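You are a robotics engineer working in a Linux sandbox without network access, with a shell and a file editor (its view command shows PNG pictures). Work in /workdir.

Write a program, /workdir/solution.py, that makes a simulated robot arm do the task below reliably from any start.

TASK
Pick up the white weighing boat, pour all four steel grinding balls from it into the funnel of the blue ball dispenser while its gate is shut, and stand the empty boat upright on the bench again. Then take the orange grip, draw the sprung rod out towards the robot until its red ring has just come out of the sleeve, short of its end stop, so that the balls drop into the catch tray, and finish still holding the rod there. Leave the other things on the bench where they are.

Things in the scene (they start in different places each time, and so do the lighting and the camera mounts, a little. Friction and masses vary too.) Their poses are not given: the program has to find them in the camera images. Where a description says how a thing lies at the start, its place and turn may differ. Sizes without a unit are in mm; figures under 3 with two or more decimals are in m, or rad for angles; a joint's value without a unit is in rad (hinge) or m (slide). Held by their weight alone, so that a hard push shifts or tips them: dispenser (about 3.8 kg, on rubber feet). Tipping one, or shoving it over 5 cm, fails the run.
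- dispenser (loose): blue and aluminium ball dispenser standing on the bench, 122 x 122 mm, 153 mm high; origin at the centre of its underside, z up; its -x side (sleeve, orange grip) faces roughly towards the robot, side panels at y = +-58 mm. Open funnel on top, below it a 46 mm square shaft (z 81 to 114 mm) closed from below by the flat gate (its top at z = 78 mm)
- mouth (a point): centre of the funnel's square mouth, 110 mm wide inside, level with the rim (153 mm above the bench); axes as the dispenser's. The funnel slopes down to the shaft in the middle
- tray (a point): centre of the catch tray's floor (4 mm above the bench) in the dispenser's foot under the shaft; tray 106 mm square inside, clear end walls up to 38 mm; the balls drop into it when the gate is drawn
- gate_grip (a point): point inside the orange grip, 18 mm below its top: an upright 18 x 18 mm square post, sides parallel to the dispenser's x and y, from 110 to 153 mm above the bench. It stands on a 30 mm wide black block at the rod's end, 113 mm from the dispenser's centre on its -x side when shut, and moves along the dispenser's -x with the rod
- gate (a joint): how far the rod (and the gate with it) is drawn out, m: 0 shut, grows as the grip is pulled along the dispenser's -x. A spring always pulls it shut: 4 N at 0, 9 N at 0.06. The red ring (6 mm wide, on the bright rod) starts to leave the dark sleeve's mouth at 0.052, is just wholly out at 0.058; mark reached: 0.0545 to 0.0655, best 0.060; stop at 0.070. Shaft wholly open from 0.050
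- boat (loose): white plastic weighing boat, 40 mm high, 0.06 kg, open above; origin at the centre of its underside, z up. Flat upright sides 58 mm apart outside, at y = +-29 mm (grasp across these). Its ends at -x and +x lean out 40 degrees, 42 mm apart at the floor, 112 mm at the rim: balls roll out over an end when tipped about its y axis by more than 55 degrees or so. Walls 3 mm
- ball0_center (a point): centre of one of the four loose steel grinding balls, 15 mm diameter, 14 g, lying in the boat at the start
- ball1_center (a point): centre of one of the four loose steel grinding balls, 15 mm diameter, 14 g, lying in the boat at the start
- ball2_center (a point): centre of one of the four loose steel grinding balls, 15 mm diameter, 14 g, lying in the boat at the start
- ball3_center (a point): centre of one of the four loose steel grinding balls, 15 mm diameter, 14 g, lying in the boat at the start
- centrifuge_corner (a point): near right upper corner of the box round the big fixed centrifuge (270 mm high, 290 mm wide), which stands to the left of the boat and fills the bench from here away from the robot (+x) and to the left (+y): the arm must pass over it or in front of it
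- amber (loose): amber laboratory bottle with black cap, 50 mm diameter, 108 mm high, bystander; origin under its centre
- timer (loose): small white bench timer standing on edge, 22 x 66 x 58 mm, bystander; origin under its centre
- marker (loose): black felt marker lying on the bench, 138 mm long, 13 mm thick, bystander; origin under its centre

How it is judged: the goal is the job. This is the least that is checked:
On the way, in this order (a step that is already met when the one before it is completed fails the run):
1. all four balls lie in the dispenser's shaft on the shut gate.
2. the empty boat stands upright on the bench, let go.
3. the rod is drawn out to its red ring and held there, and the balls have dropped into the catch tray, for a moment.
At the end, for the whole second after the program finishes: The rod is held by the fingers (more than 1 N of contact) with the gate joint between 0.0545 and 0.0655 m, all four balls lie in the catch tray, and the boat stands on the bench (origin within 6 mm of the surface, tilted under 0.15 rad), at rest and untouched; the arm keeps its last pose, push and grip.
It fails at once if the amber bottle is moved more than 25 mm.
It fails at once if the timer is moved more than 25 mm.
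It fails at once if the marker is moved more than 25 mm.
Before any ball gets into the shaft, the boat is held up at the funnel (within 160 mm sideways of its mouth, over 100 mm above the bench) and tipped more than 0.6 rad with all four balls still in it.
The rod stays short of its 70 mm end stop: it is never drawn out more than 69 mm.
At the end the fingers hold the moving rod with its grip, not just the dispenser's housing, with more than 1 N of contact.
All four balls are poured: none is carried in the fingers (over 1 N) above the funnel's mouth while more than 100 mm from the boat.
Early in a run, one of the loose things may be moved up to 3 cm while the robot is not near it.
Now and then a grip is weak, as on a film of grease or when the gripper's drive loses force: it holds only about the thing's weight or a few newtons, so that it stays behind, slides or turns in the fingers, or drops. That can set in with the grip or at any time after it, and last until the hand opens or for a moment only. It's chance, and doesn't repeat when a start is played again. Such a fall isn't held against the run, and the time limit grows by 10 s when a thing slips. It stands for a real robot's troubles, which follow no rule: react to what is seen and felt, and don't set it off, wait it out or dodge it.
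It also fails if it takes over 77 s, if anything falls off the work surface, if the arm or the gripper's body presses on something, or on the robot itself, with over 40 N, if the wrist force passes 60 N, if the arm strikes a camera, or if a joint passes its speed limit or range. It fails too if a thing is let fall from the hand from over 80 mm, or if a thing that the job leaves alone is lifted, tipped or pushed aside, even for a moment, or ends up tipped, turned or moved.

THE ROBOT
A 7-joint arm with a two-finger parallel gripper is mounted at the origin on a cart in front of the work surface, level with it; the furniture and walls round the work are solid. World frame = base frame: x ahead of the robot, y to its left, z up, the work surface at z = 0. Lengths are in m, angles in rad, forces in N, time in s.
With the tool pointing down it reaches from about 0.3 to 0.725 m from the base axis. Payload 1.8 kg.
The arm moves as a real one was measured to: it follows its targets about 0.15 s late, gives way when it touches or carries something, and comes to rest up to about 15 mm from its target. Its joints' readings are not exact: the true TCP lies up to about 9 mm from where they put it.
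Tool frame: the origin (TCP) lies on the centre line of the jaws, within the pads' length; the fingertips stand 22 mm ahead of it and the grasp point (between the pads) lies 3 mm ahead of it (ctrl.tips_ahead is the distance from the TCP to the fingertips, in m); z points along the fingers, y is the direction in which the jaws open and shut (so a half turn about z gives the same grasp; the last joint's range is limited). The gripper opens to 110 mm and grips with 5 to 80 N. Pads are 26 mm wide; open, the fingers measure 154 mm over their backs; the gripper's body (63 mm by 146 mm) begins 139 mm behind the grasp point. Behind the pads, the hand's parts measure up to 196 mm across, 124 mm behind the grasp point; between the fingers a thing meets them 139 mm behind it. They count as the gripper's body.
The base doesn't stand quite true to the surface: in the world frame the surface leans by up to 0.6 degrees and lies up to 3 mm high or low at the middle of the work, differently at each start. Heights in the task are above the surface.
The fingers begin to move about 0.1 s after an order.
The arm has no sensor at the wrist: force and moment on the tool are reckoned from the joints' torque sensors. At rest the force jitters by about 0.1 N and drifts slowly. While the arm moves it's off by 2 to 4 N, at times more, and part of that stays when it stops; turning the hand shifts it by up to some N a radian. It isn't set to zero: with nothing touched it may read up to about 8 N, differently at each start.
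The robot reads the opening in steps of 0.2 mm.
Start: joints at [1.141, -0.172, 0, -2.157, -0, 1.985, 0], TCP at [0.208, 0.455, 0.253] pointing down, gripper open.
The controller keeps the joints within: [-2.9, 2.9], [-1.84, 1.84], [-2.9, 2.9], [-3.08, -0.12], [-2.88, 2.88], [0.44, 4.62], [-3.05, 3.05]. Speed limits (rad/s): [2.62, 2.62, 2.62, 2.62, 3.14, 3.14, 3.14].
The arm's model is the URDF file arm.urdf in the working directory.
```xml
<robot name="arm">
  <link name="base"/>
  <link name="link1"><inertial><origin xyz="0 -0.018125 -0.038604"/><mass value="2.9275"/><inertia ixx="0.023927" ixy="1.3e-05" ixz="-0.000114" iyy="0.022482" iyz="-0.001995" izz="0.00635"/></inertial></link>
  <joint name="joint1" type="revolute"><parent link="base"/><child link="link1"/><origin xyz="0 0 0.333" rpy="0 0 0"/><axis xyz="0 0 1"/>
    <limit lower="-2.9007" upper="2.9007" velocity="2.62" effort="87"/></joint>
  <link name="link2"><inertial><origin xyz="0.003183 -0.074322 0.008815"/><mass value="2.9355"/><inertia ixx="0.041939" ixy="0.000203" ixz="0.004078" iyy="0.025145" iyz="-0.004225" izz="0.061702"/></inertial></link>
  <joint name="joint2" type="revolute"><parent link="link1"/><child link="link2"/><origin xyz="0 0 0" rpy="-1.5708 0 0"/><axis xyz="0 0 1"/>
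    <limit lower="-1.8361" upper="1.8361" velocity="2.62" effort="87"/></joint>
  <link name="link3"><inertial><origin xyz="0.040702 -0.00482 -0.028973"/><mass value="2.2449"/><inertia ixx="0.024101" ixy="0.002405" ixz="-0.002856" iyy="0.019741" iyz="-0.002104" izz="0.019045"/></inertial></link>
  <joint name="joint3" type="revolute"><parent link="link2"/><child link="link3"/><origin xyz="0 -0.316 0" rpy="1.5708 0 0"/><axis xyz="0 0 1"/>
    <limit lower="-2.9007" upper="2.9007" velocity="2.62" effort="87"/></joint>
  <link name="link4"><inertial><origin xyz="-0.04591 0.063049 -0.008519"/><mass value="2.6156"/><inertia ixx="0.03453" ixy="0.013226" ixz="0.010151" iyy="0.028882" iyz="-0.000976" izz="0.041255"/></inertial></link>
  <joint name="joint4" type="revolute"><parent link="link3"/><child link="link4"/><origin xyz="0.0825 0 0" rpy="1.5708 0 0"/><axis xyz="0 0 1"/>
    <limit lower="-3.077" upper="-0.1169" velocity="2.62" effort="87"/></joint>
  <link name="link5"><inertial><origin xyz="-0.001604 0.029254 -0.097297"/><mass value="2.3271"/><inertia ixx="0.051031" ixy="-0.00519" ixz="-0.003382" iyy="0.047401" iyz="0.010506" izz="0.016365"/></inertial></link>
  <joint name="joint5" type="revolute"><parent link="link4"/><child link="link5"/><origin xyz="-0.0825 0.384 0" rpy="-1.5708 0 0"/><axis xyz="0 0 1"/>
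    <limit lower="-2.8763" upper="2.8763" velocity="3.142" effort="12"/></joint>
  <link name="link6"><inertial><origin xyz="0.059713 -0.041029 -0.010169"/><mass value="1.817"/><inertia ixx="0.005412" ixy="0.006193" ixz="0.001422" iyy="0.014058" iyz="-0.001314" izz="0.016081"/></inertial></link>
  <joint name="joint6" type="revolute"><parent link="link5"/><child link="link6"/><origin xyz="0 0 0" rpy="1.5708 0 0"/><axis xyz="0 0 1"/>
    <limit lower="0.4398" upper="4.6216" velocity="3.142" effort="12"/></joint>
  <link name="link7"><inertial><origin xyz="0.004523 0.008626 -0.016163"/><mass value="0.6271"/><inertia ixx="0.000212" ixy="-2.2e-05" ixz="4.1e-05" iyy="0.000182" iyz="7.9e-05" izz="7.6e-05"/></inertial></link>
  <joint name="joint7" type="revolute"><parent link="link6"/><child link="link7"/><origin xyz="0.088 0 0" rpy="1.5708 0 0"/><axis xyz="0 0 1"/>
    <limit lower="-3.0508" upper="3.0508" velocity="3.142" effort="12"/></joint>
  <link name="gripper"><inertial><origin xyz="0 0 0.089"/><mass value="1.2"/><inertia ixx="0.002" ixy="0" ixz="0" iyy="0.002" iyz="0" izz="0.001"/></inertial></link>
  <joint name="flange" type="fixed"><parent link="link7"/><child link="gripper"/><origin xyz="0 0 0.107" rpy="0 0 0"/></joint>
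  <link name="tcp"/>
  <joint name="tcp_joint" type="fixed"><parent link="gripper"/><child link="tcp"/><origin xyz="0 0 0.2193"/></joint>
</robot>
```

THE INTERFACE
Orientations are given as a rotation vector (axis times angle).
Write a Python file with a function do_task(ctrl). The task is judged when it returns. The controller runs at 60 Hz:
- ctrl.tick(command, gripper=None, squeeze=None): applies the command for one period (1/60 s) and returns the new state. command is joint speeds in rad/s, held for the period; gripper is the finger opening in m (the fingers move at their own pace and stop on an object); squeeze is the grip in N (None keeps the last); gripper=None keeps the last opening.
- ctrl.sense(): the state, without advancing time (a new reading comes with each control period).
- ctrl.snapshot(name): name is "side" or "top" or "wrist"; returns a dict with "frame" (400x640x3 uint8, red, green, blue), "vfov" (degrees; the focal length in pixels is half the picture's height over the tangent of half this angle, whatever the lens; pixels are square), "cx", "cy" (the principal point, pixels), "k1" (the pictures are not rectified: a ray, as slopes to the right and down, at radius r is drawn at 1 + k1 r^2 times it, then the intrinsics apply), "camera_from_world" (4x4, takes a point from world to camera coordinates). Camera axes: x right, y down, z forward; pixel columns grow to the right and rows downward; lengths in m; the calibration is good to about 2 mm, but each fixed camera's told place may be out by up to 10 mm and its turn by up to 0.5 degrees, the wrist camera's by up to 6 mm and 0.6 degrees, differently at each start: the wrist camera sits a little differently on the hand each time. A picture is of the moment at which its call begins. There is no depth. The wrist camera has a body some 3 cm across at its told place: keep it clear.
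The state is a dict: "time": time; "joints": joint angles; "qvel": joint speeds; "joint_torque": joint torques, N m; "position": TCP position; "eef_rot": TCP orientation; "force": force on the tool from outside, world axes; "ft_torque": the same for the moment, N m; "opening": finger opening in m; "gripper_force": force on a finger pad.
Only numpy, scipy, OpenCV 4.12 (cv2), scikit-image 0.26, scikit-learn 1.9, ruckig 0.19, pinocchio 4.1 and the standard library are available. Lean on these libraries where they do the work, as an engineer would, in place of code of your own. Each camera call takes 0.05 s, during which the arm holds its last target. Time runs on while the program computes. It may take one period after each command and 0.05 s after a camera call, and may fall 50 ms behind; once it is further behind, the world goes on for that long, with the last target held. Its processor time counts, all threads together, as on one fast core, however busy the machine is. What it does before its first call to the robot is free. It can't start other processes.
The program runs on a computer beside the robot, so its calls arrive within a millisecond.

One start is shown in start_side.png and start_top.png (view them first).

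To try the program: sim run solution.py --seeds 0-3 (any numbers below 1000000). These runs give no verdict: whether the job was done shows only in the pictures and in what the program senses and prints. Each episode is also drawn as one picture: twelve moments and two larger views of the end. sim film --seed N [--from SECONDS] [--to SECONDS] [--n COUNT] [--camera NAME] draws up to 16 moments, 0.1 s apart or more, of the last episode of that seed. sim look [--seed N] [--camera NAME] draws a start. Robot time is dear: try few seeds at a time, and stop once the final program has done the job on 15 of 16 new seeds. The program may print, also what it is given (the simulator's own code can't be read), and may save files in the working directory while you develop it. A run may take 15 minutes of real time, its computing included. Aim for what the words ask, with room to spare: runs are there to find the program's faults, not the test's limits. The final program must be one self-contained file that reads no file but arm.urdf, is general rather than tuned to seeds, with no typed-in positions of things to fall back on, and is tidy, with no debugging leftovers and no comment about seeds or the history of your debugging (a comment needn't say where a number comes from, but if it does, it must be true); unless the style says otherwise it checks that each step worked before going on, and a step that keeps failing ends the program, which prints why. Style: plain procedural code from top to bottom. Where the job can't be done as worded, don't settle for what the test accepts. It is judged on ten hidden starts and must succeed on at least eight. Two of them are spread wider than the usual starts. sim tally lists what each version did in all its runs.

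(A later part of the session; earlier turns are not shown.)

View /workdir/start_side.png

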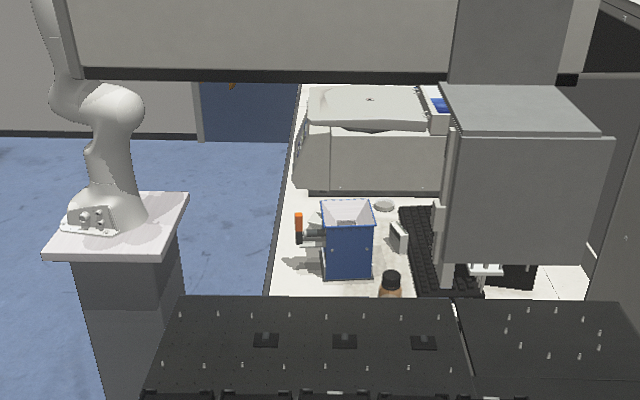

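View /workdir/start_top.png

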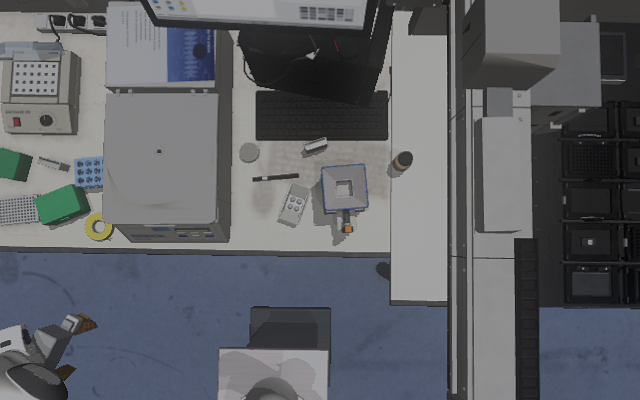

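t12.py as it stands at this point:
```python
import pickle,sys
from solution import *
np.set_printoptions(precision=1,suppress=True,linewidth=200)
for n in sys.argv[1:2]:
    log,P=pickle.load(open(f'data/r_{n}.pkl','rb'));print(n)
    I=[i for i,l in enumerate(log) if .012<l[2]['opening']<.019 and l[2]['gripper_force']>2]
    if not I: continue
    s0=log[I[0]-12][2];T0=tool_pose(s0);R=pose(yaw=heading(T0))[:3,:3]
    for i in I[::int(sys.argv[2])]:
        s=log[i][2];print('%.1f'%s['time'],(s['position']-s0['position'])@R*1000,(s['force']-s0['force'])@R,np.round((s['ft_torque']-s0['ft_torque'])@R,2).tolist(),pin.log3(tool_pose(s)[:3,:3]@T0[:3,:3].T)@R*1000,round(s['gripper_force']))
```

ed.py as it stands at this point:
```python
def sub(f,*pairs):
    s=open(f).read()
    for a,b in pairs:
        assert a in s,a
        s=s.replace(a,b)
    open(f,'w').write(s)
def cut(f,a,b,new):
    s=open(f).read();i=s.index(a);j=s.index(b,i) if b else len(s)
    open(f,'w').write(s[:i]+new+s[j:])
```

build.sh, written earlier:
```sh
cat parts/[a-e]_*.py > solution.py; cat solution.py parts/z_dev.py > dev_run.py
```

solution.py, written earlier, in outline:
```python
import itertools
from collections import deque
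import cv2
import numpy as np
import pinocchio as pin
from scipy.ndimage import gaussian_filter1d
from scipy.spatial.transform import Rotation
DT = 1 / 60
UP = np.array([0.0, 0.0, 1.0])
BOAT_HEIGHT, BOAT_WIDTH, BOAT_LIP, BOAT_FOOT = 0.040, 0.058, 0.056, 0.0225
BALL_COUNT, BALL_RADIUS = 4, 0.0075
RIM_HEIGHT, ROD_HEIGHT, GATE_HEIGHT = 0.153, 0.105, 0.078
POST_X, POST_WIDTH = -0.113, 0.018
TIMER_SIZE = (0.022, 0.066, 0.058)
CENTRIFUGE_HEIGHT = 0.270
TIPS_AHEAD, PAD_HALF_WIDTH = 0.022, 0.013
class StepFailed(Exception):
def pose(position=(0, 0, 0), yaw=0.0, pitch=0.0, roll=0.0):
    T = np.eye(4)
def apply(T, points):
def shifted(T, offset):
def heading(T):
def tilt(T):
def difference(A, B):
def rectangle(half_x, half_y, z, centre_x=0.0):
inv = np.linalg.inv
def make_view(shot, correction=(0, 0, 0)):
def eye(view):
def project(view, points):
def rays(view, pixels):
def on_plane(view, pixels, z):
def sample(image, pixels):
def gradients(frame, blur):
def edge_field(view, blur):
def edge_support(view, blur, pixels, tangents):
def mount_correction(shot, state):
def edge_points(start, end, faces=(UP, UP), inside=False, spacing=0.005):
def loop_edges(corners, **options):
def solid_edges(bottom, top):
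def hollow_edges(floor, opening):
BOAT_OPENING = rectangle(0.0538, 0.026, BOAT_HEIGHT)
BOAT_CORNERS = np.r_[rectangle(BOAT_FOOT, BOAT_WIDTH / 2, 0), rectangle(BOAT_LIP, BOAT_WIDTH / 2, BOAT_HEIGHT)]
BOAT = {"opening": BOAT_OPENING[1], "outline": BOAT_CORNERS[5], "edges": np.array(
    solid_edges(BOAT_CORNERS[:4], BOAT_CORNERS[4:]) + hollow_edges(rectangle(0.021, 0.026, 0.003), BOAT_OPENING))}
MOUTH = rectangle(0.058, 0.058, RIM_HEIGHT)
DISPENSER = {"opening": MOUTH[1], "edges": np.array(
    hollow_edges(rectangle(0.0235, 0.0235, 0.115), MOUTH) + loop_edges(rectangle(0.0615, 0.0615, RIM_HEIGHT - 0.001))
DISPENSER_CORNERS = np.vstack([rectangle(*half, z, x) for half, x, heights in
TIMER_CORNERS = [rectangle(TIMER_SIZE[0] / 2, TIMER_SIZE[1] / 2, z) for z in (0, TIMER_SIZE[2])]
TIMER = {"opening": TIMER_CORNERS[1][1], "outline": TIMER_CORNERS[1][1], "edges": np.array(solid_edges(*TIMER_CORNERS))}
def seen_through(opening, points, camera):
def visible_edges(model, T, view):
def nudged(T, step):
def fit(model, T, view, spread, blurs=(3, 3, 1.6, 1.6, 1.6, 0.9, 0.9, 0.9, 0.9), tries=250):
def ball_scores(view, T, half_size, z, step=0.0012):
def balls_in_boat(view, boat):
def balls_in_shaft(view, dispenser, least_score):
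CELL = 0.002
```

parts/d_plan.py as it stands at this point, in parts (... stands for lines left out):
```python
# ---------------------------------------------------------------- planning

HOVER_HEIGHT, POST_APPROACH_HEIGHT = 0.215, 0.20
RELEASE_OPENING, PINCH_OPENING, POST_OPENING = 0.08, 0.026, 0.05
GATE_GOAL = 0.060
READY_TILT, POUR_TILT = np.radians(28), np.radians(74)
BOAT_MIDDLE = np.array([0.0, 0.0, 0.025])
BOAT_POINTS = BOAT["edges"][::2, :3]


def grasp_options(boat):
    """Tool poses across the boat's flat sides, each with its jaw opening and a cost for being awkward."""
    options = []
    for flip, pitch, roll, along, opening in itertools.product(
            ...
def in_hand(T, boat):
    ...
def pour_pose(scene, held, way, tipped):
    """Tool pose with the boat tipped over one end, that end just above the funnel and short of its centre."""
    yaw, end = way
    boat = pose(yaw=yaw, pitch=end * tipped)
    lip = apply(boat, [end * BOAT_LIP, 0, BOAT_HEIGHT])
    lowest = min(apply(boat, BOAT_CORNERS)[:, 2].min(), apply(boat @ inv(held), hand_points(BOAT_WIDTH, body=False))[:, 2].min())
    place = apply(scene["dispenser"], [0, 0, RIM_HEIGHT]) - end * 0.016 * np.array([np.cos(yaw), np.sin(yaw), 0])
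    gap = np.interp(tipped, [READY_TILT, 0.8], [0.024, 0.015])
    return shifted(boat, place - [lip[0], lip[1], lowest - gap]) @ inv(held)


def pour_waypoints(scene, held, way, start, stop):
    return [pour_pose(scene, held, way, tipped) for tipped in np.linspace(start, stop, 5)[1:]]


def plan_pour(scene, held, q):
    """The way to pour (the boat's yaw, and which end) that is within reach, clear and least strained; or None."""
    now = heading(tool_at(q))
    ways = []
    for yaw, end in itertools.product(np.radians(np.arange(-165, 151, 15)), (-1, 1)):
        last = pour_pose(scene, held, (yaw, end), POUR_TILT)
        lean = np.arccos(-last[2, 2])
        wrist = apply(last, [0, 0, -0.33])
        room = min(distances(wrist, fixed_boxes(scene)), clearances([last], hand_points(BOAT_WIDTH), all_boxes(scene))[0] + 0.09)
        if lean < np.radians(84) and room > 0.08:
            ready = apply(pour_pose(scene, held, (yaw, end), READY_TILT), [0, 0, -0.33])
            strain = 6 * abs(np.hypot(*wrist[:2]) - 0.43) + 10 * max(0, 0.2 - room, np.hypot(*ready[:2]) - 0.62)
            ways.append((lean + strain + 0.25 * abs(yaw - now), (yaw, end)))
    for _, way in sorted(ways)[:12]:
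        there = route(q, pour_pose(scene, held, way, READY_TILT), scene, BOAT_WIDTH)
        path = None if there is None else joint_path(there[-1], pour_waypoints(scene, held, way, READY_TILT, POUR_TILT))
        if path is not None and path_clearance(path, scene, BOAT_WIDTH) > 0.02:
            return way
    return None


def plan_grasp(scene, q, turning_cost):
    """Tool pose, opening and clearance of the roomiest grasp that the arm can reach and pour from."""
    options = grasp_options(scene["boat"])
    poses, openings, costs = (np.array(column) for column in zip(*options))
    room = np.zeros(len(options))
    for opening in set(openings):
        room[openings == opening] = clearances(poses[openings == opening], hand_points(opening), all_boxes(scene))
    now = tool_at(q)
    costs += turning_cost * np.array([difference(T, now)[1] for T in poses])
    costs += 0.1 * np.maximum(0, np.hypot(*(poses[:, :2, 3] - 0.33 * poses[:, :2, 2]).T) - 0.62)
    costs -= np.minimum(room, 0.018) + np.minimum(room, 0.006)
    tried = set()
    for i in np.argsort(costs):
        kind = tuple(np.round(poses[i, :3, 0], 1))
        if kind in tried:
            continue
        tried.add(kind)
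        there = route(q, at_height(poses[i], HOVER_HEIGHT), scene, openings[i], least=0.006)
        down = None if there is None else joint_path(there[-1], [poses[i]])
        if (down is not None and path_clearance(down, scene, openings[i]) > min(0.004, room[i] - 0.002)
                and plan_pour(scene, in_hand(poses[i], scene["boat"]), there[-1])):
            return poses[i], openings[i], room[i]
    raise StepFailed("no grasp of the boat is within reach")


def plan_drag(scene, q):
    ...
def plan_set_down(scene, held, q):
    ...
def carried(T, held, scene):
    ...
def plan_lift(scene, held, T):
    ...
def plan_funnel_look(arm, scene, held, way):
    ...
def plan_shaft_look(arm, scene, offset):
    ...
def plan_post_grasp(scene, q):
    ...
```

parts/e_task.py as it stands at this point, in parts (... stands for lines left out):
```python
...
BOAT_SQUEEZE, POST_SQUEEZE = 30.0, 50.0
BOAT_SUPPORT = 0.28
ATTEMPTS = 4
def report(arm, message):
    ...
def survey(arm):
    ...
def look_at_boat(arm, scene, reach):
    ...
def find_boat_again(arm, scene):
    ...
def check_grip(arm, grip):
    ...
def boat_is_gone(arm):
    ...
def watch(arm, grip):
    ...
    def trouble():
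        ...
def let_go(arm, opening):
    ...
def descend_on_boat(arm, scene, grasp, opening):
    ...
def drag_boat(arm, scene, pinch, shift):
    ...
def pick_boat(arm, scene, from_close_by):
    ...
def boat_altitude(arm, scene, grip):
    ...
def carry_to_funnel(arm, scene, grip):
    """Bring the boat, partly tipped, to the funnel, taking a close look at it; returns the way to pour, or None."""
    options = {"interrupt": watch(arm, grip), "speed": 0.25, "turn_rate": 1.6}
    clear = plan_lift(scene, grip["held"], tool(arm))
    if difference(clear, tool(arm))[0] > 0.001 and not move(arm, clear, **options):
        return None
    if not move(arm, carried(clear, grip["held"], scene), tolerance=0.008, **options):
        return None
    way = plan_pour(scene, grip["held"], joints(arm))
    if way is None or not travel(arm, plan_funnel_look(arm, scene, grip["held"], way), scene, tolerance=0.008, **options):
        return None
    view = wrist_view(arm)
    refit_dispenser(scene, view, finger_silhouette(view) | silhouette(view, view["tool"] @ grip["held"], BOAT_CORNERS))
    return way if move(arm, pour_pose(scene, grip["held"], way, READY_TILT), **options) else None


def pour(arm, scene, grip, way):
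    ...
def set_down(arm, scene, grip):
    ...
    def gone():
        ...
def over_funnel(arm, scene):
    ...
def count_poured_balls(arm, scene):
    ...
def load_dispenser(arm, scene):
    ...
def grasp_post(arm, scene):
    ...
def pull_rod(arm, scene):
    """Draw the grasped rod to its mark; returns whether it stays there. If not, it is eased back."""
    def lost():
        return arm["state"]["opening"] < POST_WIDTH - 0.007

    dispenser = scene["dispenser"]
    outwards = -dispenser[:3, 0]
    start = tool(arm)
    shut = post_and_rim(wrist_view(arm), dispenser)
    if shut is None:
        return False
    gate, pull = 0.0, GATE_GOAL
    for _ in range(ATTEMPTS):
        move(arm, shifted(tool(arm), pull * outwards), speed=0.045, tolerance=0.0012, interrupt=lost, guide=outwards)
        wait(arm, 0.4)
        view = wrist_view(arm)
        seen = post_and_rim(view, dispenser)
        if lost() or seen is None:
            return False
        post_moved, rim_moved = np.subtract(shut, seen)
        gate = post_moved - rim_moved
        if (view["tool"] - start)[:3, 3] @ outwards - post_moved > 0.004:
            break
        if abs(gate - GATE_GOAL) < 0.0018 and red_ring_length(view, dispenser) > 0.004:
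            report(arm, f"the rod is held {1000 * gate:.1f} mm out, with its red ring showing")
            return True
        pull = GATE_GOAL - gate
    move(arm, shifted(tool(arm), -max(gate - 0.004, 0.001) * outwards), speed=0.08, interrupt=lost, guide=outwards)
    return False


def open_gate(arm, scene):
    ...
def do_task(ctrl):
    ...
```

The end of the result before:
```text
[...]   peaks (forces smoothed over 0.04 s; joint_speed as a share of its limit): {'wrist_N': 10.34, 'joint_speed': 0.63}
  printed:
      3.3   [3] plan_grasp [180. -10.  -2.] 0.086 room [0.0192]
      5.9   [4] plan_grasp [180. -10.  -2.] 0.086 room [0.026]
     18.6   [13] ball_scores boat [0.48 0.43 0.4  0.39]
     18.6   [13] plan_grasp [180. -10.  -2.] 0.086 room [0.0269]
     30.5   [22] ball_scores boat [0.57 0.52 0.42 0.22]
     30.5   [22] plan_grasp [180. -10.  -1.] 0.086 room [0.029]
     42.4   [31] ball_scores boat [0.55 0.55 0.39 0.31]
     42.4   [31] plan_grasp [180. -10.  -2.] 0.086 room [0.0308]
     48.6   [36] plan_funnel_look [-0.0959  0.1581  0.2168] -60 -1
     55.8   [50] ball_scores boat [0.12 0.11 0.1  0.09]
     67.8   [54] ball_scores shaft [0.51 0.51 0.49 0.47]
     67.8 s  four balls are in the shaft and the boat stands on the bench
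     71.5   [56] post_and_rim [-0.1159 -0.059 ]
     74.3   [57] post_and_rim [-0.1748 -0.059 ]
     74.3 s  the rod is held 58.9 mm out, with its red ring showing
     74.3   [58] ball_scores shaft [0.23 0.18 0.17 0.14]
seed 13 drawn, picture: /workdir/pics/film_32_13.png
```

```bash
cd /workdir; for s in 11 13 19; do python t12.py $s 25 | cut -c1-60; done; python - <<'E'
from ed import *
f='parts/d_plan.py'
cut(f,"def plan_pour","def plan_grasp",'''def plan_pour(scene, held, q, least):
    """The way to pour (the boat's yaw, and which end) that keeps the least clearance with little strain; or None."""
    ways = list(itertools.product(np.radians(np.arange(-165, 166, 15)), (-1, 1)))
    ready, last = (np.array([pour_pose(scene, held, way, tipped) for way in ways]) for tipped in (READY_TILT, POUR_TILT))
    wrists = [T[:, :3, 3] - 0.36 * T[:, :3, 2] for T in (ready, last)]
    room = np.min([distances(wrist, fixed_boxes(scene)) - 0.06 for wrist in wrists], 0)
    lean = np.arccos(-last[:, 2, 2])
    possible = (lean < np.radians(86)) & (room > least) & (clearances(last, hand_points(BOAT_WIDTH), all_boxes(scene)) > 0.008)
    costs = (lean + 10 * np.maximum(0, 0.08 - room) + 0.25 * np.abs([way[0] - heading(tool_at(q)) for way in ways])
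             + 5 * np.abs(np.hypot(*wrists[1][:, :2].T) - 0.43) + 10 * np.maximum(0, np.hypot(*wrists[0][:, :2].T) - 0.62))
    for i in [i for i in np.argsort(costs) if possible[i]][:12]:
        there = route(q, ready[i], scene, BOAT_WIDTH, least)
        path = None if there is None else joint_path(there[-1], pour_waypoints(scene, held, ways[i], READY_TILT, POUR_TILT))
        if path is not None and path_clearance(path, scene, BOAT_WIDTH) > least:
            return ways[i]
    return None


''')
sub(f,('in_hand(poses[i], scene["boat"]), there[-1])','in_hand(poses[i], scene["boat"]), there[-1], 0.03)'),
("""    lowest = min(apply(boat, BOAT_CORNERS)[:, 2].min(), apply(boat @ inv(held), hand_points(BOAT_WIDTH, body=False))[:, 2].min())
""","""    lowest = apply(boat, np.r_[BOAT_CORNERS, apply(inv(held), GRIPPING_FINGERS)])[:, 2].min()
"""),("BOAT_POINTS = ","GRIPPING_FINGERS = hand_points(BOAT_WIDTH, body=False)\nBOAT_POINTS = "))
sub('parts/e_task.py',("""    way = plan_pour(scene, grip["held"], joints(arm))
""","""    way = plan_pour(scene, grip["held"], joints(arm), 0.025) or plan_pour(scene, grip["held"], joints(arm), 0.008)
"""),("gate, pull = 0.0, GATE_GOAL\n","gate, pull = 0.0, GATE_GOAL + 0.001\n"),("abs(gate - GATE_GOAL) < 0.0018","abs(gate - GATE_GOAL) < 0.0015"),("tolerance=0.0012, interrupt=lost","tolerance=0.001, interrupt=lost"))
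E
sh build.sh; cat > t14.py <<'E'
import time,sys
from solution import *
np.set_printoptions(precision=3,suppress=True,linewidth=200)
R=np.random.default_rng(int(sys.argv[1]));q0=solve_joints(hand_pose((.41,-.1,.36),0,-.42),np.array([0,-.5,0,-2.3,0,2,0.]))
cam=pose((.0844,-.0027,-.1991),np.pi/2,0,np.radians(-14.76));n=0;TT=[];drags=0
while n<60:
    x,y=R.uniform(.48,.71),R.uniform(-.41,-.06)
    if not .52<np.hypot(x,y)<.75: continue
    d=pose((x,y,0),np.clip(np.arctan2(y,x)/1.5+R.uniform(-.3,.3),-.6,.3));b=pose((R.uniform(.465,.70),R.uniform(-.2,.075),0),R.uniform(-3.14,3.14))
    sc=dict(dispenser=d,boat=b,front=.44,side=.126,bystanders=[])
    if clearances([b],BOAT_POINTS,all_boxes(sc))[0]<.012 or b[1,3]<y+.05: continue
    n+=1;st='grasp';t=time.time()
    def go(q,T,o=.058):
        p=route(q,T,sc,o,.004)
        if p is None: raise StepFailed('route')
        return p[-1]
    def mv(q,*T):
        p=joint_path(q,list(T))
        if p is None: raise StepFailed('move')
        return p[-1]
    try:
        g,o,r=plan_grasp(sc,q0,.002);q=go(q0,at_height(g,.215),.11);g,o,r=plan_grasp(sc,q,.01)
        if r<.007:
            st='drag';dr=plan_drag(sc,q);drags+=1
            if dr: q=go(q,at_height(dr[0],.2),.026);q=mv(q,*dr[:1],shifted(*dr),at_height(shifted(*dr),.215));sc['boat']=shifted(b,dr[1]);g,o,r=plan_grasp(sc,q,.01)
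            if r<0.003: raise StepFailed('room %.3f %s'%(r,dr is not None))
        q=go(q,at_height(g,.2),o);q=mv(q,g);h=in_hand(g,sc['boat'])@pose(R.normal(0,.002,3),0,R.normal(0,.03),R.normal(0,.02))
        st='lift';c=plan_lift(sc,h,shifted(g,.016*UP));q=mv(q,c,carried(c,h,sc))
        st='pour';way=plan_pour(sc,h,q,.025) or plan_pour(sc,h,q,.008)
        if not way: raise StepFailed('noway')
        arm=dict(camera=cam,state=dict(joints=q,opening=.08));lk=plan_funnel_look(arm,sc,h,way);q=go(q,lk)
        sc['dispenser']=d=shifted(d,[*R.normal(0,.007,2),0]);st='ready';q=mv(q,pour_pose(sc,h,way,READY_TILT));st='tilt';mv(q,*pour_waypoints(sc,h,way,READY_TILT,POUR_TILT))
        st='down';pl=plan_set_down(sc,h,q);q=go(q,carried(pl,h,sc));q=mv(q,pl,at_height(pl,.215))
        st='shaft'
        for off in (-.01,.015,-.035): arm['state']['joints']=q;q=go(q,plan_shaft_look(arm,sc,off),.08)
        st='post';plan_post_grasp(sc,q)
    except StepFailed as e: print(st,e,d[:2,3],round(heading(d),2),b[:2,3],round(heading(b),2))
    TT.append(time.time()-t)
print(drags,np.percentile(TT,[50,90,100]))
E
for i in 1 2 3 4; do OMP_NUM_THREADS=1 python t14.py $i > o$i.txt & done; wait; cat o?.txt
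```

```text
11
68.7 [ 0.5  1.8 -0.2] [-4.6  3.3  3.1] [1.04, 0.96, 0.27] [ 
69.2 [ 0.5  2.  -0.2] [-5.9  1.8  6. ] [0.53, 1.07, 0.18] [ 
69.6 [-0.2  2.1 -0.3] [3.7 0.3 0.1] [0.23, -1.45, 0.03] [ 1.
70.0 [-13.3   2.1  -0.6] [ 6.2 -0.7  1.7] [0.18, -1.87, -0.0
70.4 [-32.    2.1  -0.8] [6.8 0.7 0.9] [0.25, -2.41, 0.06] [
70.8 [-49.    1.5  -1. ] [ 8.4 -0.9  1.8] [-0.03, -2.78, 0.0
71.2 [-57.2   1.3  -1.1] [ 7.8 -2.   1.8] [-0.22, -2.98, -0.
71.7 [-58.1   1.3  -1.1] [ 8.4 -1.8  2.3] [-0.23, -3.03, -0.
72.1 [-58.6   1.3  -1.1] [ 8.8 -1.8  2.6] [-0.23, -3.08, -0.
13
71.2 [ 1.   2.1 -0. ] [-6.1  6.3  3.9] [1.6, 0.69, 0.86] [ 1
71.7 [ 1.1  2.5 -0.2] [-5.1  4.4  3.8] [0.63, 0.45, 0.45] [-
72.1 [ 0.5  2.7 -0.3] [4.4 2.1 0.9] [0.07, -1.4, 0.13] [-1.1
72.5 [-13.9   2.8  -0.5] [7.  1.8 2.1] [0.12, -2.24, 0.17] [
73.0 [-32.9   2.8  -0.5] [8.5 2.8 3.6] [0.22, -2.55, 0.07] [
73.4 [-49.7   2.6  -0.6] [9.2 2.2 2.5] [0.12, -3.03, 0.16] [
73.8 [-57.5   2.7  -0.6] [9.2 0.3 2.3] [-0.11, -3.05, 0.17] 
74.2 [-58.    2.7  -0.6] [9.4 0.2 2.1] [-0.14, -3.13, 0.18] 
19
42.4 [ 0.1  1.7 -0. ] [-1.5  4.2  1.2] [1.64, 0.16, 0.44] [ 
42.8 [ 0.1  2.  -0.1] [-1.   0.8  1.7] [0.07, 0.34, 0.2] [ 3
43.2 [-0.4  2.1 -0.3] [4.7 0.2 0.8] [-0.12, -1.37, 0.09] [ 3
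43.7 [-13.5   2.1  -0.6] [ 5.8 -0.6  1.2] [-0.14, -1.86, 0.0
44.1 [-32.    2.   -0.8] [ 7.3 -0.6  1.5] [-0.2, -2.39, 0.08
44.5 [-49.2   1.8  -1.1] [ 9.7 -0.9  1.4] [-0.38, -2.85, 0.0
44.9 [-57.6   1.7  -1.2] [10.7 -0.   2.7] [-0.36, -2.95, -0.
45.3 [-58.4   1.7  -1.2] [10.4 -0.2  3.7] [-0.35, -3.02, -0.
45.8 [-58.9   1.7  -1.2] [10.8 -0.8  3.5] [-0.36, -3.11, 0.0
grasp no grasp of the boat is within reach [ 0.647 -0.221] -0.35 [0.503 0.067] 0.1
grasp route [ 0.507 -0.192] -0.08 [0.609 0.052] -2.89
grasp no grasp of the boat is within reach [ 0.616 -0.401] -0.28 [0.681 0.027] 2.42
post the orange grip is out of reach [ 0.485 -0.356] -0.29 [ 0.558 -0.121] 2.91
drag room -0.009 False [ 0.563 -0.101] -0.29 [0.597 0.014] 2.7
post the orange grip is out of reach [ 0.496 -0.38 ] -0.23 [ 0.587 -0.165] 0.16
grasp no grasp of the boat is within reach [ 0.565 -0.404] -0.45 [ 0.476 -0.133] -1.77
grasp no grasp of the boat is within reach [ 0.625 -0.06 ] -0.0 [0.558 0.048] -3.04
3 [0.207 0.301 0.414]
tilt move [ 0.627 -0.257] -0.18 [ 0.692 -0.012] -0.68
tilt move [ 0.639 -0.259] -0.44 [ 0.505 -0.15 ] 0.65
grasp route [ 0.518 -0.096] -0.3 [0.517 0.021] 2.93
post the orange grip is out of reach [ 0.504 -0.349] -0.2 [ 0.553 -0.128] -2.99
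grasp no grasp of the boat is within reach [ 0.489 -0.405] -0.23 [ 0.675 -0.151] 2.65
pour noway [ 0.631 -0.339] -0.07 [ 0.654 -0.16 ] -1.76
pour noway [ 0.639 -0.376] -0.09 [ 0.642 -0.004] 1.7
post the orange grip is out of reach [ 0.487 -0.183] -0.28 [ 0.646 -0.06 ] -1.69
grasp route [ 0.697 -0.218] -0.29 [0.552 0.056] 0.13
pour noway [ 0.579 -0.34 ] -0.35 [ 0.696 -0.001] 2.67
tilt move [ 0.611 -0.387] -0.17 [ 0.616 -0.158] -0.03
grasp no grasp of the boat is within reach [ 0.566 -0.11 ] 0.04 [0.608 0.065] 2.87
0 [0.196 0.259 0.406]
pour noway [ 0.5   -0.327] -0.21 [ 0.602 -0.174] -0.42
grasp no grasp of the boat is within reach [ 0.571 -0.403] -0.39 [0.513 0.004] -0.7
grasp route [ 0.492 -0.204] -0.46 [0.645 0.058] 0.24
grasp route [ 0.66  -0.229] -0.43 [0.569 0.04 ] 0.41
grasp no grasp of the boat is within reach [ 0.555 -0.362] -0.6 [0.652 0.064] 0.13
post the orange grip is out of reach [ 0.491 -0.392] -0.18 [ 0.649 -0.098] -1.93
post the orange grip is out of reach [ 0.497 -0.39 ] -0.38 [ 0.637 -0.027] 1.52
tilt move [ 0.667 -0.271] -0.27 [ 0.571 -0.143] -2.85
pour noway [ 0.5   -0.312] -0.5 [ 0.504 -0.086] -2.74
post the orange grip is out of reach [ 0.482 -0.376] -0.35 [ 0.515 -0.086] 0.93
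pour noway [ 0.542 -0.358] -0.32 [0.535 0.039] -1.47
grasp no grasp of the boat is within reach [ 0.614 -0.409] -0.5 [ 0.639 -0.106] 0.99
grasp route [ 0.565 -0.262] -0.36 [0.623 0.061] -2.87
0 [0.205 0.317 0.477]
grasp no grasp of the boat is within reach [ 0.627 -0.081] -0.04 [0.528 0.056] -0.05
grasp route [ 0.536 -0.073] -0.25 [0.591 0.029] 3.06
grasp route [ 0.547 -0.244] -0.1 [0.552 0.043] 0.07
grasp no grasp of the boat is within reach [ 0.556 -0.398] -0.6 [ 0.657 -0.153] -1.57
grasp no grasp of the boat is within reach [ 0.591 -0.098] -0.1 [0.513 0.071] -0.18
grasp no grasp of the boat is within reach [ 0.496 -0.406] -0.24 [0.666 0.005] 1.83
grasp no grasp of the boat is within reach [ 0.563 -0.409] -0.44 [ 0.624 -0.145] -1.99
post the orange grip is out of reach [ 0.487 -0.355] -0.3 [0.575 0.047] 1.32
pour noway [ 0.58  -0.386] -0.12 [ 0.599 -0.19 ] -1.91
tilt move [ 0.672 -0.286] -0.15 [ 0.546 -0.075] 3.04
grasp no grasp of the boat is within reach [ 0.528 -0.405] -0.6 [ 0.659 -0.19 ] -0.19
grasp no grasp of the boat is within reach [ 0.609 -0.161] -0.38 [0.675 0.062] 3.12
0 [0.196 0.344 0.443]
```

```bash
cd /workdir; cat > t15.py <<'E'
from solution import *
np.set_printoptions(precision=2,suppress=True,linewidth=200)
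q0=solve_joints(hand_pose((.55,-.05,.21),0,0),np.array([0,-.5,0,-2.3,0,2,0.]))
for x,y,a in ((.627,-.257,-.18),(.631,-.339,-.07),(.571,-.403,-.39),(.5,-.327,-.21)):
  sc=dict(dispenser=pose((x,y,0),a),front=.44,side=.126,bystanders=[])
  for phi in (0,-20):
    h=inv(hand_pose((0,0,.032),0,np.radians(phi)));print(x,y,phi)
    for yaw,e in [(v,1) for v in (60,90,105,120,135,150,165,-165)]+[(v,-1) for v in (-105,-90,-75,-60,-45,-30,-15,0) if phi==0]:
        way=(np.radians(yaw),e);p=joint_path(q0,[pour_pose(sc,h,way,READY_TILT)]);p2=None if p is None else joint_path(p[-1],pour_waypoints(sc,h,way,READY_TILT,POUR_TILT))
        print('  ',yaw,e,p is not None and (round(path_clearance(p,sc,.058),3),p[-1]),p2 is not None and (round(path_clearance(p2,sc,.058),3),p2[-1],np.abs(np.diff(p2,axis=0)).max().round(2)))
E
python t15.py | sed 's/np.float64//g; s/array//g'
```

```text
0.627 -0.257 0
   60 1 ((0.072), ([-0.24,  0.48, -0.06, -1.45, -0.46,  1.78, -1.21])) ((-0.03), ([ 0.08,  0.99, -0.14, -1.01, -0.97,  1.28, -1.01]), (0.06))
   90 1 ((0.091), ([-0.28,  0.35, -0.03, -1.69, -0.54,  2.13, -1.61])) ((0.026), ([ 0.07,  0.51, -0.08, -1.82, -1.33,  1.79, -0.84]), (0.08))
   105 1 ((0.094), ([-0.32,  0.3 , -0.02, -1.78, -0.54,  2.3 , -1.84])) ((0.035), ([ 0.02,  0.35, -0.07, -2.07, -1.6 ,  2.  , -0.76]), (0.11))
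   120 1 ((0.095), ([-0.36,  0.27,  0.  , -1.86, -0.49,  2.46, -2.12])) ((0.062), ([-0.07,  0.23, -0.07, -2.23, -1.92,  2.21, -0.66]), (0.16))
   135 1 ((0.08), ([-0.41,  0.25,  0.03, -1.91, -0.38,  2.59, -2.46])) ((0.072), ([-0.14,  0.15, -0.11, -2.32, -2.34,  2.4 , -0.47]), (0.27))
   150 1 ((0.018), ([-0.47,  0.24,  0.08, -1.95, -0.18,  2.67, -2.87])) False
   165 1 ((0.011), ([-0.24,  0.25, -0.16, -1.94,  0.21,  2.67,  2.86])) False
   -165 1 ((0.001), ([-0.33,  0.27, -0.09, -1.86,  0.53,  2.45,  2.11])) ((0.025), ([-0.66,  0.22,  0.03, -2.24,  1.94,  2.21,  0.65]), (0.16))
   -105 -1 ((0.096), ([-0.2 ,  0.41, -0.1 , -1.58, -0.49,  1.96,  1.73])) ((0.035), ([ 0.12,  0.71, -0.13, -1.49, -1.11,  1.57,  2.23]), (0.07))
   -90 -1 ((0.11), ([-0.2 ,  0.35, -0.12, -1.69, -0.51,  2.14,  1.51])) ((0.026), ([ 0.11,  0.51, -0.13, -1.82, -1.32,  1.8 ,  2.3 ]), (0.09))
   -75 -1 ((0.103), ([-0.2 ,  0.3 , -0.14, -1.79, -0.49,  2.31,  1.27])) ((0.035), ([ 0.07,  0.35, -0.13, -2.07, -1.58,  2.02,  2.38]), (0.12))
   -60 -1 ((0.098), ([-0.2 ,  0.27, -0.17, -1.86, -0.43,  2.47,  0.98])) ((0.062), ([ 0.02,  0.23, -0.16, -2.23, -1.92,  2.23,  2.49]), (0.17))
   -45 -1 ((0.091), ([-0.21,  0.25, -0.18, -1.92, -0.28,  2.6 ,  0.63])) ((0.046), ([ 0.  ,  0.16, -0.25, -2.31, -2.34,  2.42,  2.68]), (0.29))
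   -30 -1 ((0.084), ([-0.24,  0.25, -0.16, -1.95, -0.06,  2.68,  0.19])) ((0.064), ([ 0.67,  0.82, -1.09, -2.48,  0.03,  4.12,  0.73]), (0.35))
   -15 -1 ((0.074), ([-0.28,  0.25, -0.12, -1.95,  0.19,  2.67, -0.27])) False
   0 -1 ((0.049), ([-0.32,  0.25, -0.09, -1.91,  0.39,  2.59, -0.69])) ((0.048), ([-0.61,  0.15,  0.09, -2.32,  2.35,  2.4 , -2.67]), (0.27))
0.627 -0.257 -20
   60 1 ((0.026), ([-0.38,  0.4 , -0.06, -1.52, -0.12,  1.9 , -1.44])) ((-0.003), ([-0.  ,  0.75, -0.11, -1.2 , -0.76,  1.48, -1.03]), (0.07))
   90 1 ((0.024), ([-0.42,  0.44, -0.01, -1.47, -0.13,  1.96, -1.95])) ((0.024), ([-0.02,  0.37, -0.09, -1.82, -1.05,  2.01, -1.11]), (0.09))
   105 1 ((0.025), ([-0.44,  0.46,  0.02, -1.44, -0.13,  1.99, -2.21])) ((0.025), ([-0.07,  0.24, -0.1 , -2.02, -1.23,  2.27, -1.14]), (0.11))
   120 1 ((0.026), ([-0.45,  0.48,  0.04, -1.42, -0.11,  2.01, -2.46])) ((0.026), ([-0.12,  0.15, -0.14, -2.15, -1.45,  2.54, -1.17]), (0.16))
   135 1 ((0.029), ([-0.45,  0.49,  0.06, -1.4 , -0.09,  2.02, -2.72])) ((0.029), ([-0.15,  0.12, -0.24, -2.18, -1.74,  2.83, -1.12]), (0.26))
   150 1 ((0.001), ([-0.46,  0.5 ,  0.08, -1.4 , -0.06,  2.03, -2.98])) False
   165 1 ((0.003), ([-0.27,  0.5 , -0.15, -1.39,  0.1 ,  2.03,  2.97])) False
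   -165 1 ((0.048), ([-0.26,  0.48, -0.13, -1.42,  0.16,  2.01,  2.45])) ((0.028), ([-0.61,  0.15,  0.1 , -2.15,  1.46,  2.55,  1.17]), (0.15))
0.631 -0.339 0
   60 1 ((0.053), ([-0.33,  0.6 , -0.08, -1.28, -0.45,  1.78, -1.33])) ((-0.034), ([-0.02,  1.04, -0.18, -0.94, -1.  ,  1.37, -1.08]), (0.06))
   90 1 ((0.066), ([-0.39,  0.45, -0.04, -1.55, -0.52,  2.15, -1.74])) ((0.066), ([-0.02,  0.54, -0.14, -1.78, -1.4 ,  1.91, -0.87]), (0.09))
   105 1 ((0.063), ([-0.43,  0.41, -0.01, -1.64, -0.5 ,  2.32, -1.98])) ((0.063), ([-0.07,  0.39, -0.15, -2.01, -1.69,  2.14, -0.77]), (0.12))
   120 1 ((0.053), ([-0.48,  0.38,  0.02, -1.72, -0.43,  2.46, -2.27])) ((0.053), ([-0.13,  0.29, -0.18, -2.14, -2.06,  2.35, -0.62]), (0.19))
   135 1 ((0.039), ([-0.55,  0.36,  0.07, -1.76, -0.3 ,  2.57, -2.63])) ((0.039), ([-0.14,  0.24, -0.27, -2.19, -2.52,  2.52, -0.35]), (0.41))
   150 1 False False
   165 1 ((-0.04), ([-0.34,  0.36, -0.18, -1.77,  0.32,  2.58,  2.68])) False
   -165 1 ((-0.041), ([-0.44,  0.4 , -0.11, -1.66,  0.55,  2.34,  2.01])) ((-0.024), ([-0.84,  0.36,  0.09, -2.05,  1.78,  2.17,  0.74]), (0.13))
   -105 -1 ((0.063), ([-0.28,  0.52, -0.15, -1.43, -0.45,  1.98,  1.59])) ((0.04), ([ 0.03,  0.74, -0.19, -1.46, -1.15,  1.69,  2.18]), (0.07))
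   -90 -1 ((0.066), ([-0.28,  0.46, -0.17, -1.55, -0.45,  2.17,  1.37])) ((0.066), ([ 0.04,  0.54, -0.21, -1.79, -1.37,  1.94,  2.27]), (0.09))
   -75 -1 ((0.063), ([-0.28,  0.41, -0.2 , -1.65, -0.4 ,  2.34,  1.11])) ((0.063), ([ 0.02,  0.39, -0.26, -2.01, -1.67,  2.17,  2.38]), (0.13))
   -60 -1 ((0.053), ([-0.28,  0.38, -0.21, -1.72, -0.3 ,  2.49,  0.79])) ((0.053), ([ 0.04,  0.3 , -0.36, -2.14, -2.04,  2.39,  2.55]), (0.21))
   -45 -1 ((0.039), ([-0.3 ,  0.37, -0.21, -1.77, -0.14,  2.59,  0.41])) ((0.039), ([ 0.8 ,  1.36, -1.45, -2.35, -0.23,  3.86,  1.53]), (0.32))
   -30 -1 ((0.02), ([-0.34,  0.36, -0.17, -1.79,  0.08,  2.63, -0.02])) ((0.02), ([-0.42,  0.51, -0.05, -2.33,  0.06,  4.14,  0.01]), (0.13))
   -15 -1 ((-0.001), ([-0.39,  0.36, -0.12, -1.77,  0.29,  2.59, -0.44])) False
   0 -1 ((-0.018), ([-0.43,  0.37, -0.09, -1.73,  0.44,  2.49, -0.81])) ((-0.018), ([-0.8 ,  0.27,  0.15, -2.16,  2.16,  2.38, -2.57]), (0.22))
0.631 -0.339 -20
   60 1 ((-0.056), ([-0.48,  0.55, -0.07, -1.28, -0.11,  1.83, -1.56])) ((-0.056), ([-0.09,  0.81, -0.16, -1.1 , -0.77,  1.55, -1.14]), (0.06))
   90 1 ((-0.058), ([-0.52,  0.6 , -0.  , -1.21, -0.12,  1.88, -2.06])) ((-0.058), ([-0.1 ,  0.42, -0.16, -1.76, -1.07,  2.13, -1.19]), (0.09))
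   105 1 ((-0.057), ([-0.54,  0.63,  0.02, -1.18, -0.12,  1.9 , -2.32])) ((-0.057), ([-0.13,  0.3 , -0.2 , -1.95, -1.25,  2.4 , -1.22]), (0.13))
   120 1 ((-0.056), ([-0.55,  0.65,  0.05, -1.15, -0.11,  1.92, -2.57])) ((-0.056), ([-0.15,  0.24, -0.29, -2.05, -1.47,  2.7 , -1.23]), (0.19))
   135 1 ((-0.053), ([-0.55,  0.66,  0.07, -1.13, -0.09,  1.93, -2.83])) ((-0.053), ([-0.  ,  0.27, -0.57, -2.03, -1.8 ,  3.04, -1.09]), (0.38))
   150 1 False False
   165 1 ((-0.044), ([-0.38,  0.67, -0.16, -1.13,  0.14,  1.92,  2.86])) False
   -165 1 ((-0.034), ([-0.37,  0.64, -0.14, -1.17,  0.19,  1.9 ,  2.34])) ((-0.043), ([-0.79,  0.28,  0.15, -1.98,  1.32,  2.46,  1.22]), (0.14))
0.571 -0.403 0
   60 1 ((-0.003), ([-0.43,  0.49, -0.1 , -1.45, -0.47,  1.91, -1.41])) ((-0.003), ([-0.11,  0.81, -0.16, -1.33, -1.08,  1.53, -0.97]), (0.07))
   90 1 ((0.007), ([-0.5 ,  0.37, -0.06, -1.68, -0.51,  2.26, -1.84])) ((0.007), ([-0.16,  0.42, -0.13, -1.96, -1.54,  2.  , -0.8 ]), (0.11))
   105 1 ((0.005), ([-0.54,  0.34, -0.04, -1.76, -0.47,  2.42, -2.11])) ((0.005), ([-0.23,  0.29, -0.14, -2.14, -1.86,  2.21, -0.69]), (0.15))
   120 1 ((-0.003), ([-0.6 ,  0.32, -0.  , -1.82, -0.37,  2.55, -2.43])) ((-0.003), ([-0.29,  0.21, -0.19, -2.24, -2.27,  2.41, -0.51]), (0.25))
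   135 1 ((-0.014), ([-0.67,  0.31,  0.06, -1.85, -0.2 ,  2.63, -2.82])) False
   150 1 ((-0.049), ([-0.43,  0.31, -0.2 , -1.86,  0.2 ,  2.64,  2.91])) ((-0.023), ([-1.53,  0.76,  0.98, -2.4 ,  0.01,  4.13,  2.5 ]), (0.42))
   165 1 ((-0.048), ([-0.49,  0.32, -0.15, -1.83,  0.4 ,  2.57,  2.5 ])) ((-0.024), ([-0.84,  0.2 ,  0.12, -2.25,  2.41,  2.45,  0.44]), (0.3))
   -165 1 ((-0.046), ([-0.57,  0.36, -0.11, -1.7 ,  0.58,  2.28,  1.87])) ((-0.024), ([-0.97,  0.37,  0.05, -2.03,  1.65,  2.04,  0.77]), (0.11))
   -105 -1 ((0.005), ([-0.4 ,  0.43, -0.15, -1.58, -0.47,  2.09,  1.51])) ((0.005), ([-0.09,  0.59, -0.17, -1.7 , -1.27,  1.79,  2.25]), (0.08))
   -90 -1 ((0.007), ([-0.4 ,  0.38, -0.18, -1.68, -0.46,  2.27,  1.27])) ((0.007), ([-0.11,  0.42, -0.19, -1.96, -1.52,  2.02,  2.34]), (0.11))
   -75 -1 ((0.005), ([-0.39,  0.34, -0.21, -1.77, -0.39,  2.43,  0.99])) ((0.005), ([-0.13,  0.3 , -0.24, -2.14, -1.85,  2.24,  2.46]), (0.16))
   -60 -1 ((-0.003), ([-0.39,  0.32, -0.22, -1.82, -0.26,  2.57,  0.64])) ((-0.003), ([-0.1 ,  0.23, -0.38, -2.23, -2.26,  2.44,  2.66]), (0.28))
   -45 -1 ((-0.014), ([-0.41,  0.31, -0.21, -1.86, -0.05,  2.64,  0.22])) ((-0.014), ([ 0.44,  0.85, -1.08, -2.41,  0.08,  4.04,  0.74]), (0.26))
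   -30 -1 ((-0.023), ([-0.45,  0.31, -0.18, -1.86,  0.19,  2.64, -0.23])) ((-0.023), ([-1.51,  0.74,  0.95, -2.4 ,  0.01,  4.13, -0.61]), (0.4))
   -15 -1 ((-0.029), ([-0.48,  0.32, -0.15, -1.83,  0.4 ,  2.57, -0.64])) ((-0.024), ([-0.84,  0.2 ,  0.12, -2.25,  2.41,  2.45, -2.7 ]), (0.3))
   0 -1 ((-0.031), ([-0.52,  0.33, -0.14, -1.77,  0.53,  2.44, -0.99])) ((-0.024), ([-0.89,  0.26,  0.05, -2.18,  1.98,  2.26, -2.49]), (0.17))
0.571 -0.403 -20
   60 1 ((-0.062), ([-0.58,  0.49, -0.1 , -1.38, -0.09,  1.89, -1.68])) ((-0.062), ([-0.2 ,  0.63, -0.15, -1.41, -0.84,  1.72, -1.11]), (0.07))
   90 1 ((-0.062), ([-0.62,  0.54, -0.03, -1.32, -0.1 ,  1.94, -2.19])) ((-0.062), ([-0.24,  0.31, -0.17, -1.92, -1.17,  2.25, -1.17]), (0.1))
   105 1 ((-0.062), ([-0.64,  0.56,  0.  , -1.29, -0.09,  1.96, -2.44])) ((-0.062), ([-0.28,  0.22, -0.21, -2.07, -1.38,  2.53, -1.2 ]), (0.15))
   120 1 ((-0.062), ([-0.65,  0.58,  0.03, -1.27, -0.08,  1.97, -2.7 ])) ((-0.062), ([-0.28,  0.18, -0.32, -2.12, -1.65,  2.82, -1.17]), (0.24))
   135 1 ((-0.062), ([-0.66,  0.59,  0.05, -1.26, -0.06,  1.98, -2.95])) False
   150 1 False False
   165 1 ((-0.062), ([-0.49,  0.58, -0.16, -1.26,  0.15,  1.97,  2.74])) ((-0.062), ([-0.89,  0.18,  0.3 , -2.11,  1.76,  2.9 ,  1.13]), (0.29))
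   -165 1 ((-0.062), ([-0.48,  0.55, -0.14, -1.31,  0.19,  1.94,  2.22])) ((-0.062), ([-0.9 ,  0.28,  0.09, -1.97,  1.25,  2.31,  1.18]), (0.11))
0.5 -0.327 0
   60 1 ((0.065), ([-0.36,  0.18, -0.11, -1.9 , -0.52,  2.  , -1.28])) ((0.065), ([-0.08,  0.55, -0.05, -1.74, -1.08,  1.49, -0.78]), (0.07))
   90 1 ((0.078), ([-0.42,  0.08, -0.1 , -2.07, -0.58,  2.32, -1.72])) ((0.078), ([-0.19,  0.21,  0.03, -2.26, -1.52,  1.88, -0.7 ]), (0.11))
   105 1 ((0.074), ([-0.45,  0.05, -0.1 , -2.14, -0.55,  2.48, -1.98])) ((0.068), ([-0.3 ,  0.07,  0.06, -2.45, -1.82,  2.08, -0.63]), (0.15))
   120 1 ((0.065), ([-0.47,  0.03, -0.1 , -2.2 , -0.45,  2.63, -2.32])) ((0.051), ([-0.42, -0.03,  0.05, -2.56, -2.21,  2.28, -0.5 ]), (0.23))
   135 1 ((0.037), ([-0.49,  0.02, -0.09, -2.24, -0.23,  2.73, -2.75])) False
   150 1 False False
   165 1 ((-0.034), ([-0.52,  0.03, -0.06, -2.22,  0.35,  2.69,  2.55])) ((0.009), ([-0.62, -0.07, -0.09, -2.59,  2.48,  2.38,  0.37]), (0.33))
   -165 1 ((-0.038), ([-0.55,  0.06, -0.08, -2.11,  0.59,  2.41,  1.85])) ((-0.023), ([-0.83,  0.13, -0.13, -2.38,  1.69,  1.99,  0.66]), (0.13))
   -105 -1 ((0.074), ([-0.44,  0.12, -0.05, -1.99, -0.57,  2.15,  1.66])) ((0.074), ([-0.13,  0.37,  0.01, -2.02, -1.28,  1.68,  2.4 ]), (0.09))
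   -90 -1 ((0.078), ([-0.45,  0.08, -0.07, -2.07, -0.58,  2.32,  1.43])) ((0.078), ([-0.2 ,  0.21,  0.04, -2.26, -1.52,  1.88,  2.44]), (0.11))
   -75 -1 ((0.074), ([-0.45,  0.05, -0.09, -2.14, -0.55,  2.48,  1.16])) ((0.068), ([-0.3 ,  0.07,  0.06, -2.45, -1.82,  2.08,  2.51]), (0.15))
   -60 -1 ((0.065), ([-0.44,  0.03, -0.13, -2.2 , -0.45,  2.63,  0.82])) ((0.051), ([-0.4 , -0.03,  0.04, -2.56, -2.21,  2.28,  2.64]), (0.23))
   -45 -1 ((0.05), ([-0.42,  0.02, -0.17, -2.24, -0.23,  2.73,  0.39])) False
   -30 -1 ((0.031), ([-0.38,  0.02, -0.2 , -2.25,  0.08,  2.76, -0.12])) False
   -15 -1 ((0.009), ([-0.35,  0.03, -0.23, -2.22,  0.36,  2.69, -0.6 ])) ((0.009), ([-0.55, -0.07, -0.17, -2.59,  2.48,  2.39, -2.77]), (0.33))
   0 -1 ((-0.011), ([-0.35,  0.04, -0.25, -2.18,  0.53,  2.56, -0.99])) ((-0.011), ([-0.64,  0.01, -0.21, -2.52,  2.04,  2.2 , -2.58]), (0.19))
0.5 -0.327 -20
   60 1 ((-0.044), ([-0.48,  0.16, -0.16, -1.87, -0.13,  2.04, -1.63])) ((-0.044), ([-0.2 ,  0.35, -0.03, -1.82, -0.89,  1.71, -0.93]), (0.08))
   90 1 ((-0.046), ([-0.53,  0.2 , -0.09, -1.83, -0.11,  2.11, -2.14])) ((-0.046), ([-0.31,  0.06,  0.02, -2.24, -1.22,  2.17, -1.04]), (0.11))
   105 1 ((-0.045), ([-0.55,  0.21, -0.07, -1.82, -0.09,  2.13, -2.4 ])) ((-0.045), ([-0.42, -0.04,  0.03, -2.38, -1.44,  2.44, -1.08]), (0.14))
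   120 1 ((-0.044), ([-0.56,  0.22, -0.04, -1.8 , -0.06,  2.15, -2.67])) ((-0.044), ([-0.55, -0.09,  0.02, -2.44, -1.74,  2.72, -1.06]), (0.21))
   135 1 ((-0.041), ([-0.57,  0.23, -0.02, -1.8 , -0.03,  2.16, -2.93])) ((-0.041), ([-0.67, -0.08,  0.03, -2.37, -2.24,  2.99, -0.81]), (0.44))
   150 1 False False
   165 1 ((-0.032), ([-0.46,  0.23, -0.12, -1.8 ,  0.08,  2.16,  2.79])) ((-0.032), ([-0.47, -0.09, -0.09, -2.42,  1.98,  2.89,  0.96]), (0.31))
   -165 1 ((-0.022), ([-0.44,  0.21, -0.11, -1.82,  0.15,  2.12,  2.26])) ((-0.033), ([-0.71, -0.  , -0.11, -2.33,  1.34,  2.32,  1.07]), (0.12))
```

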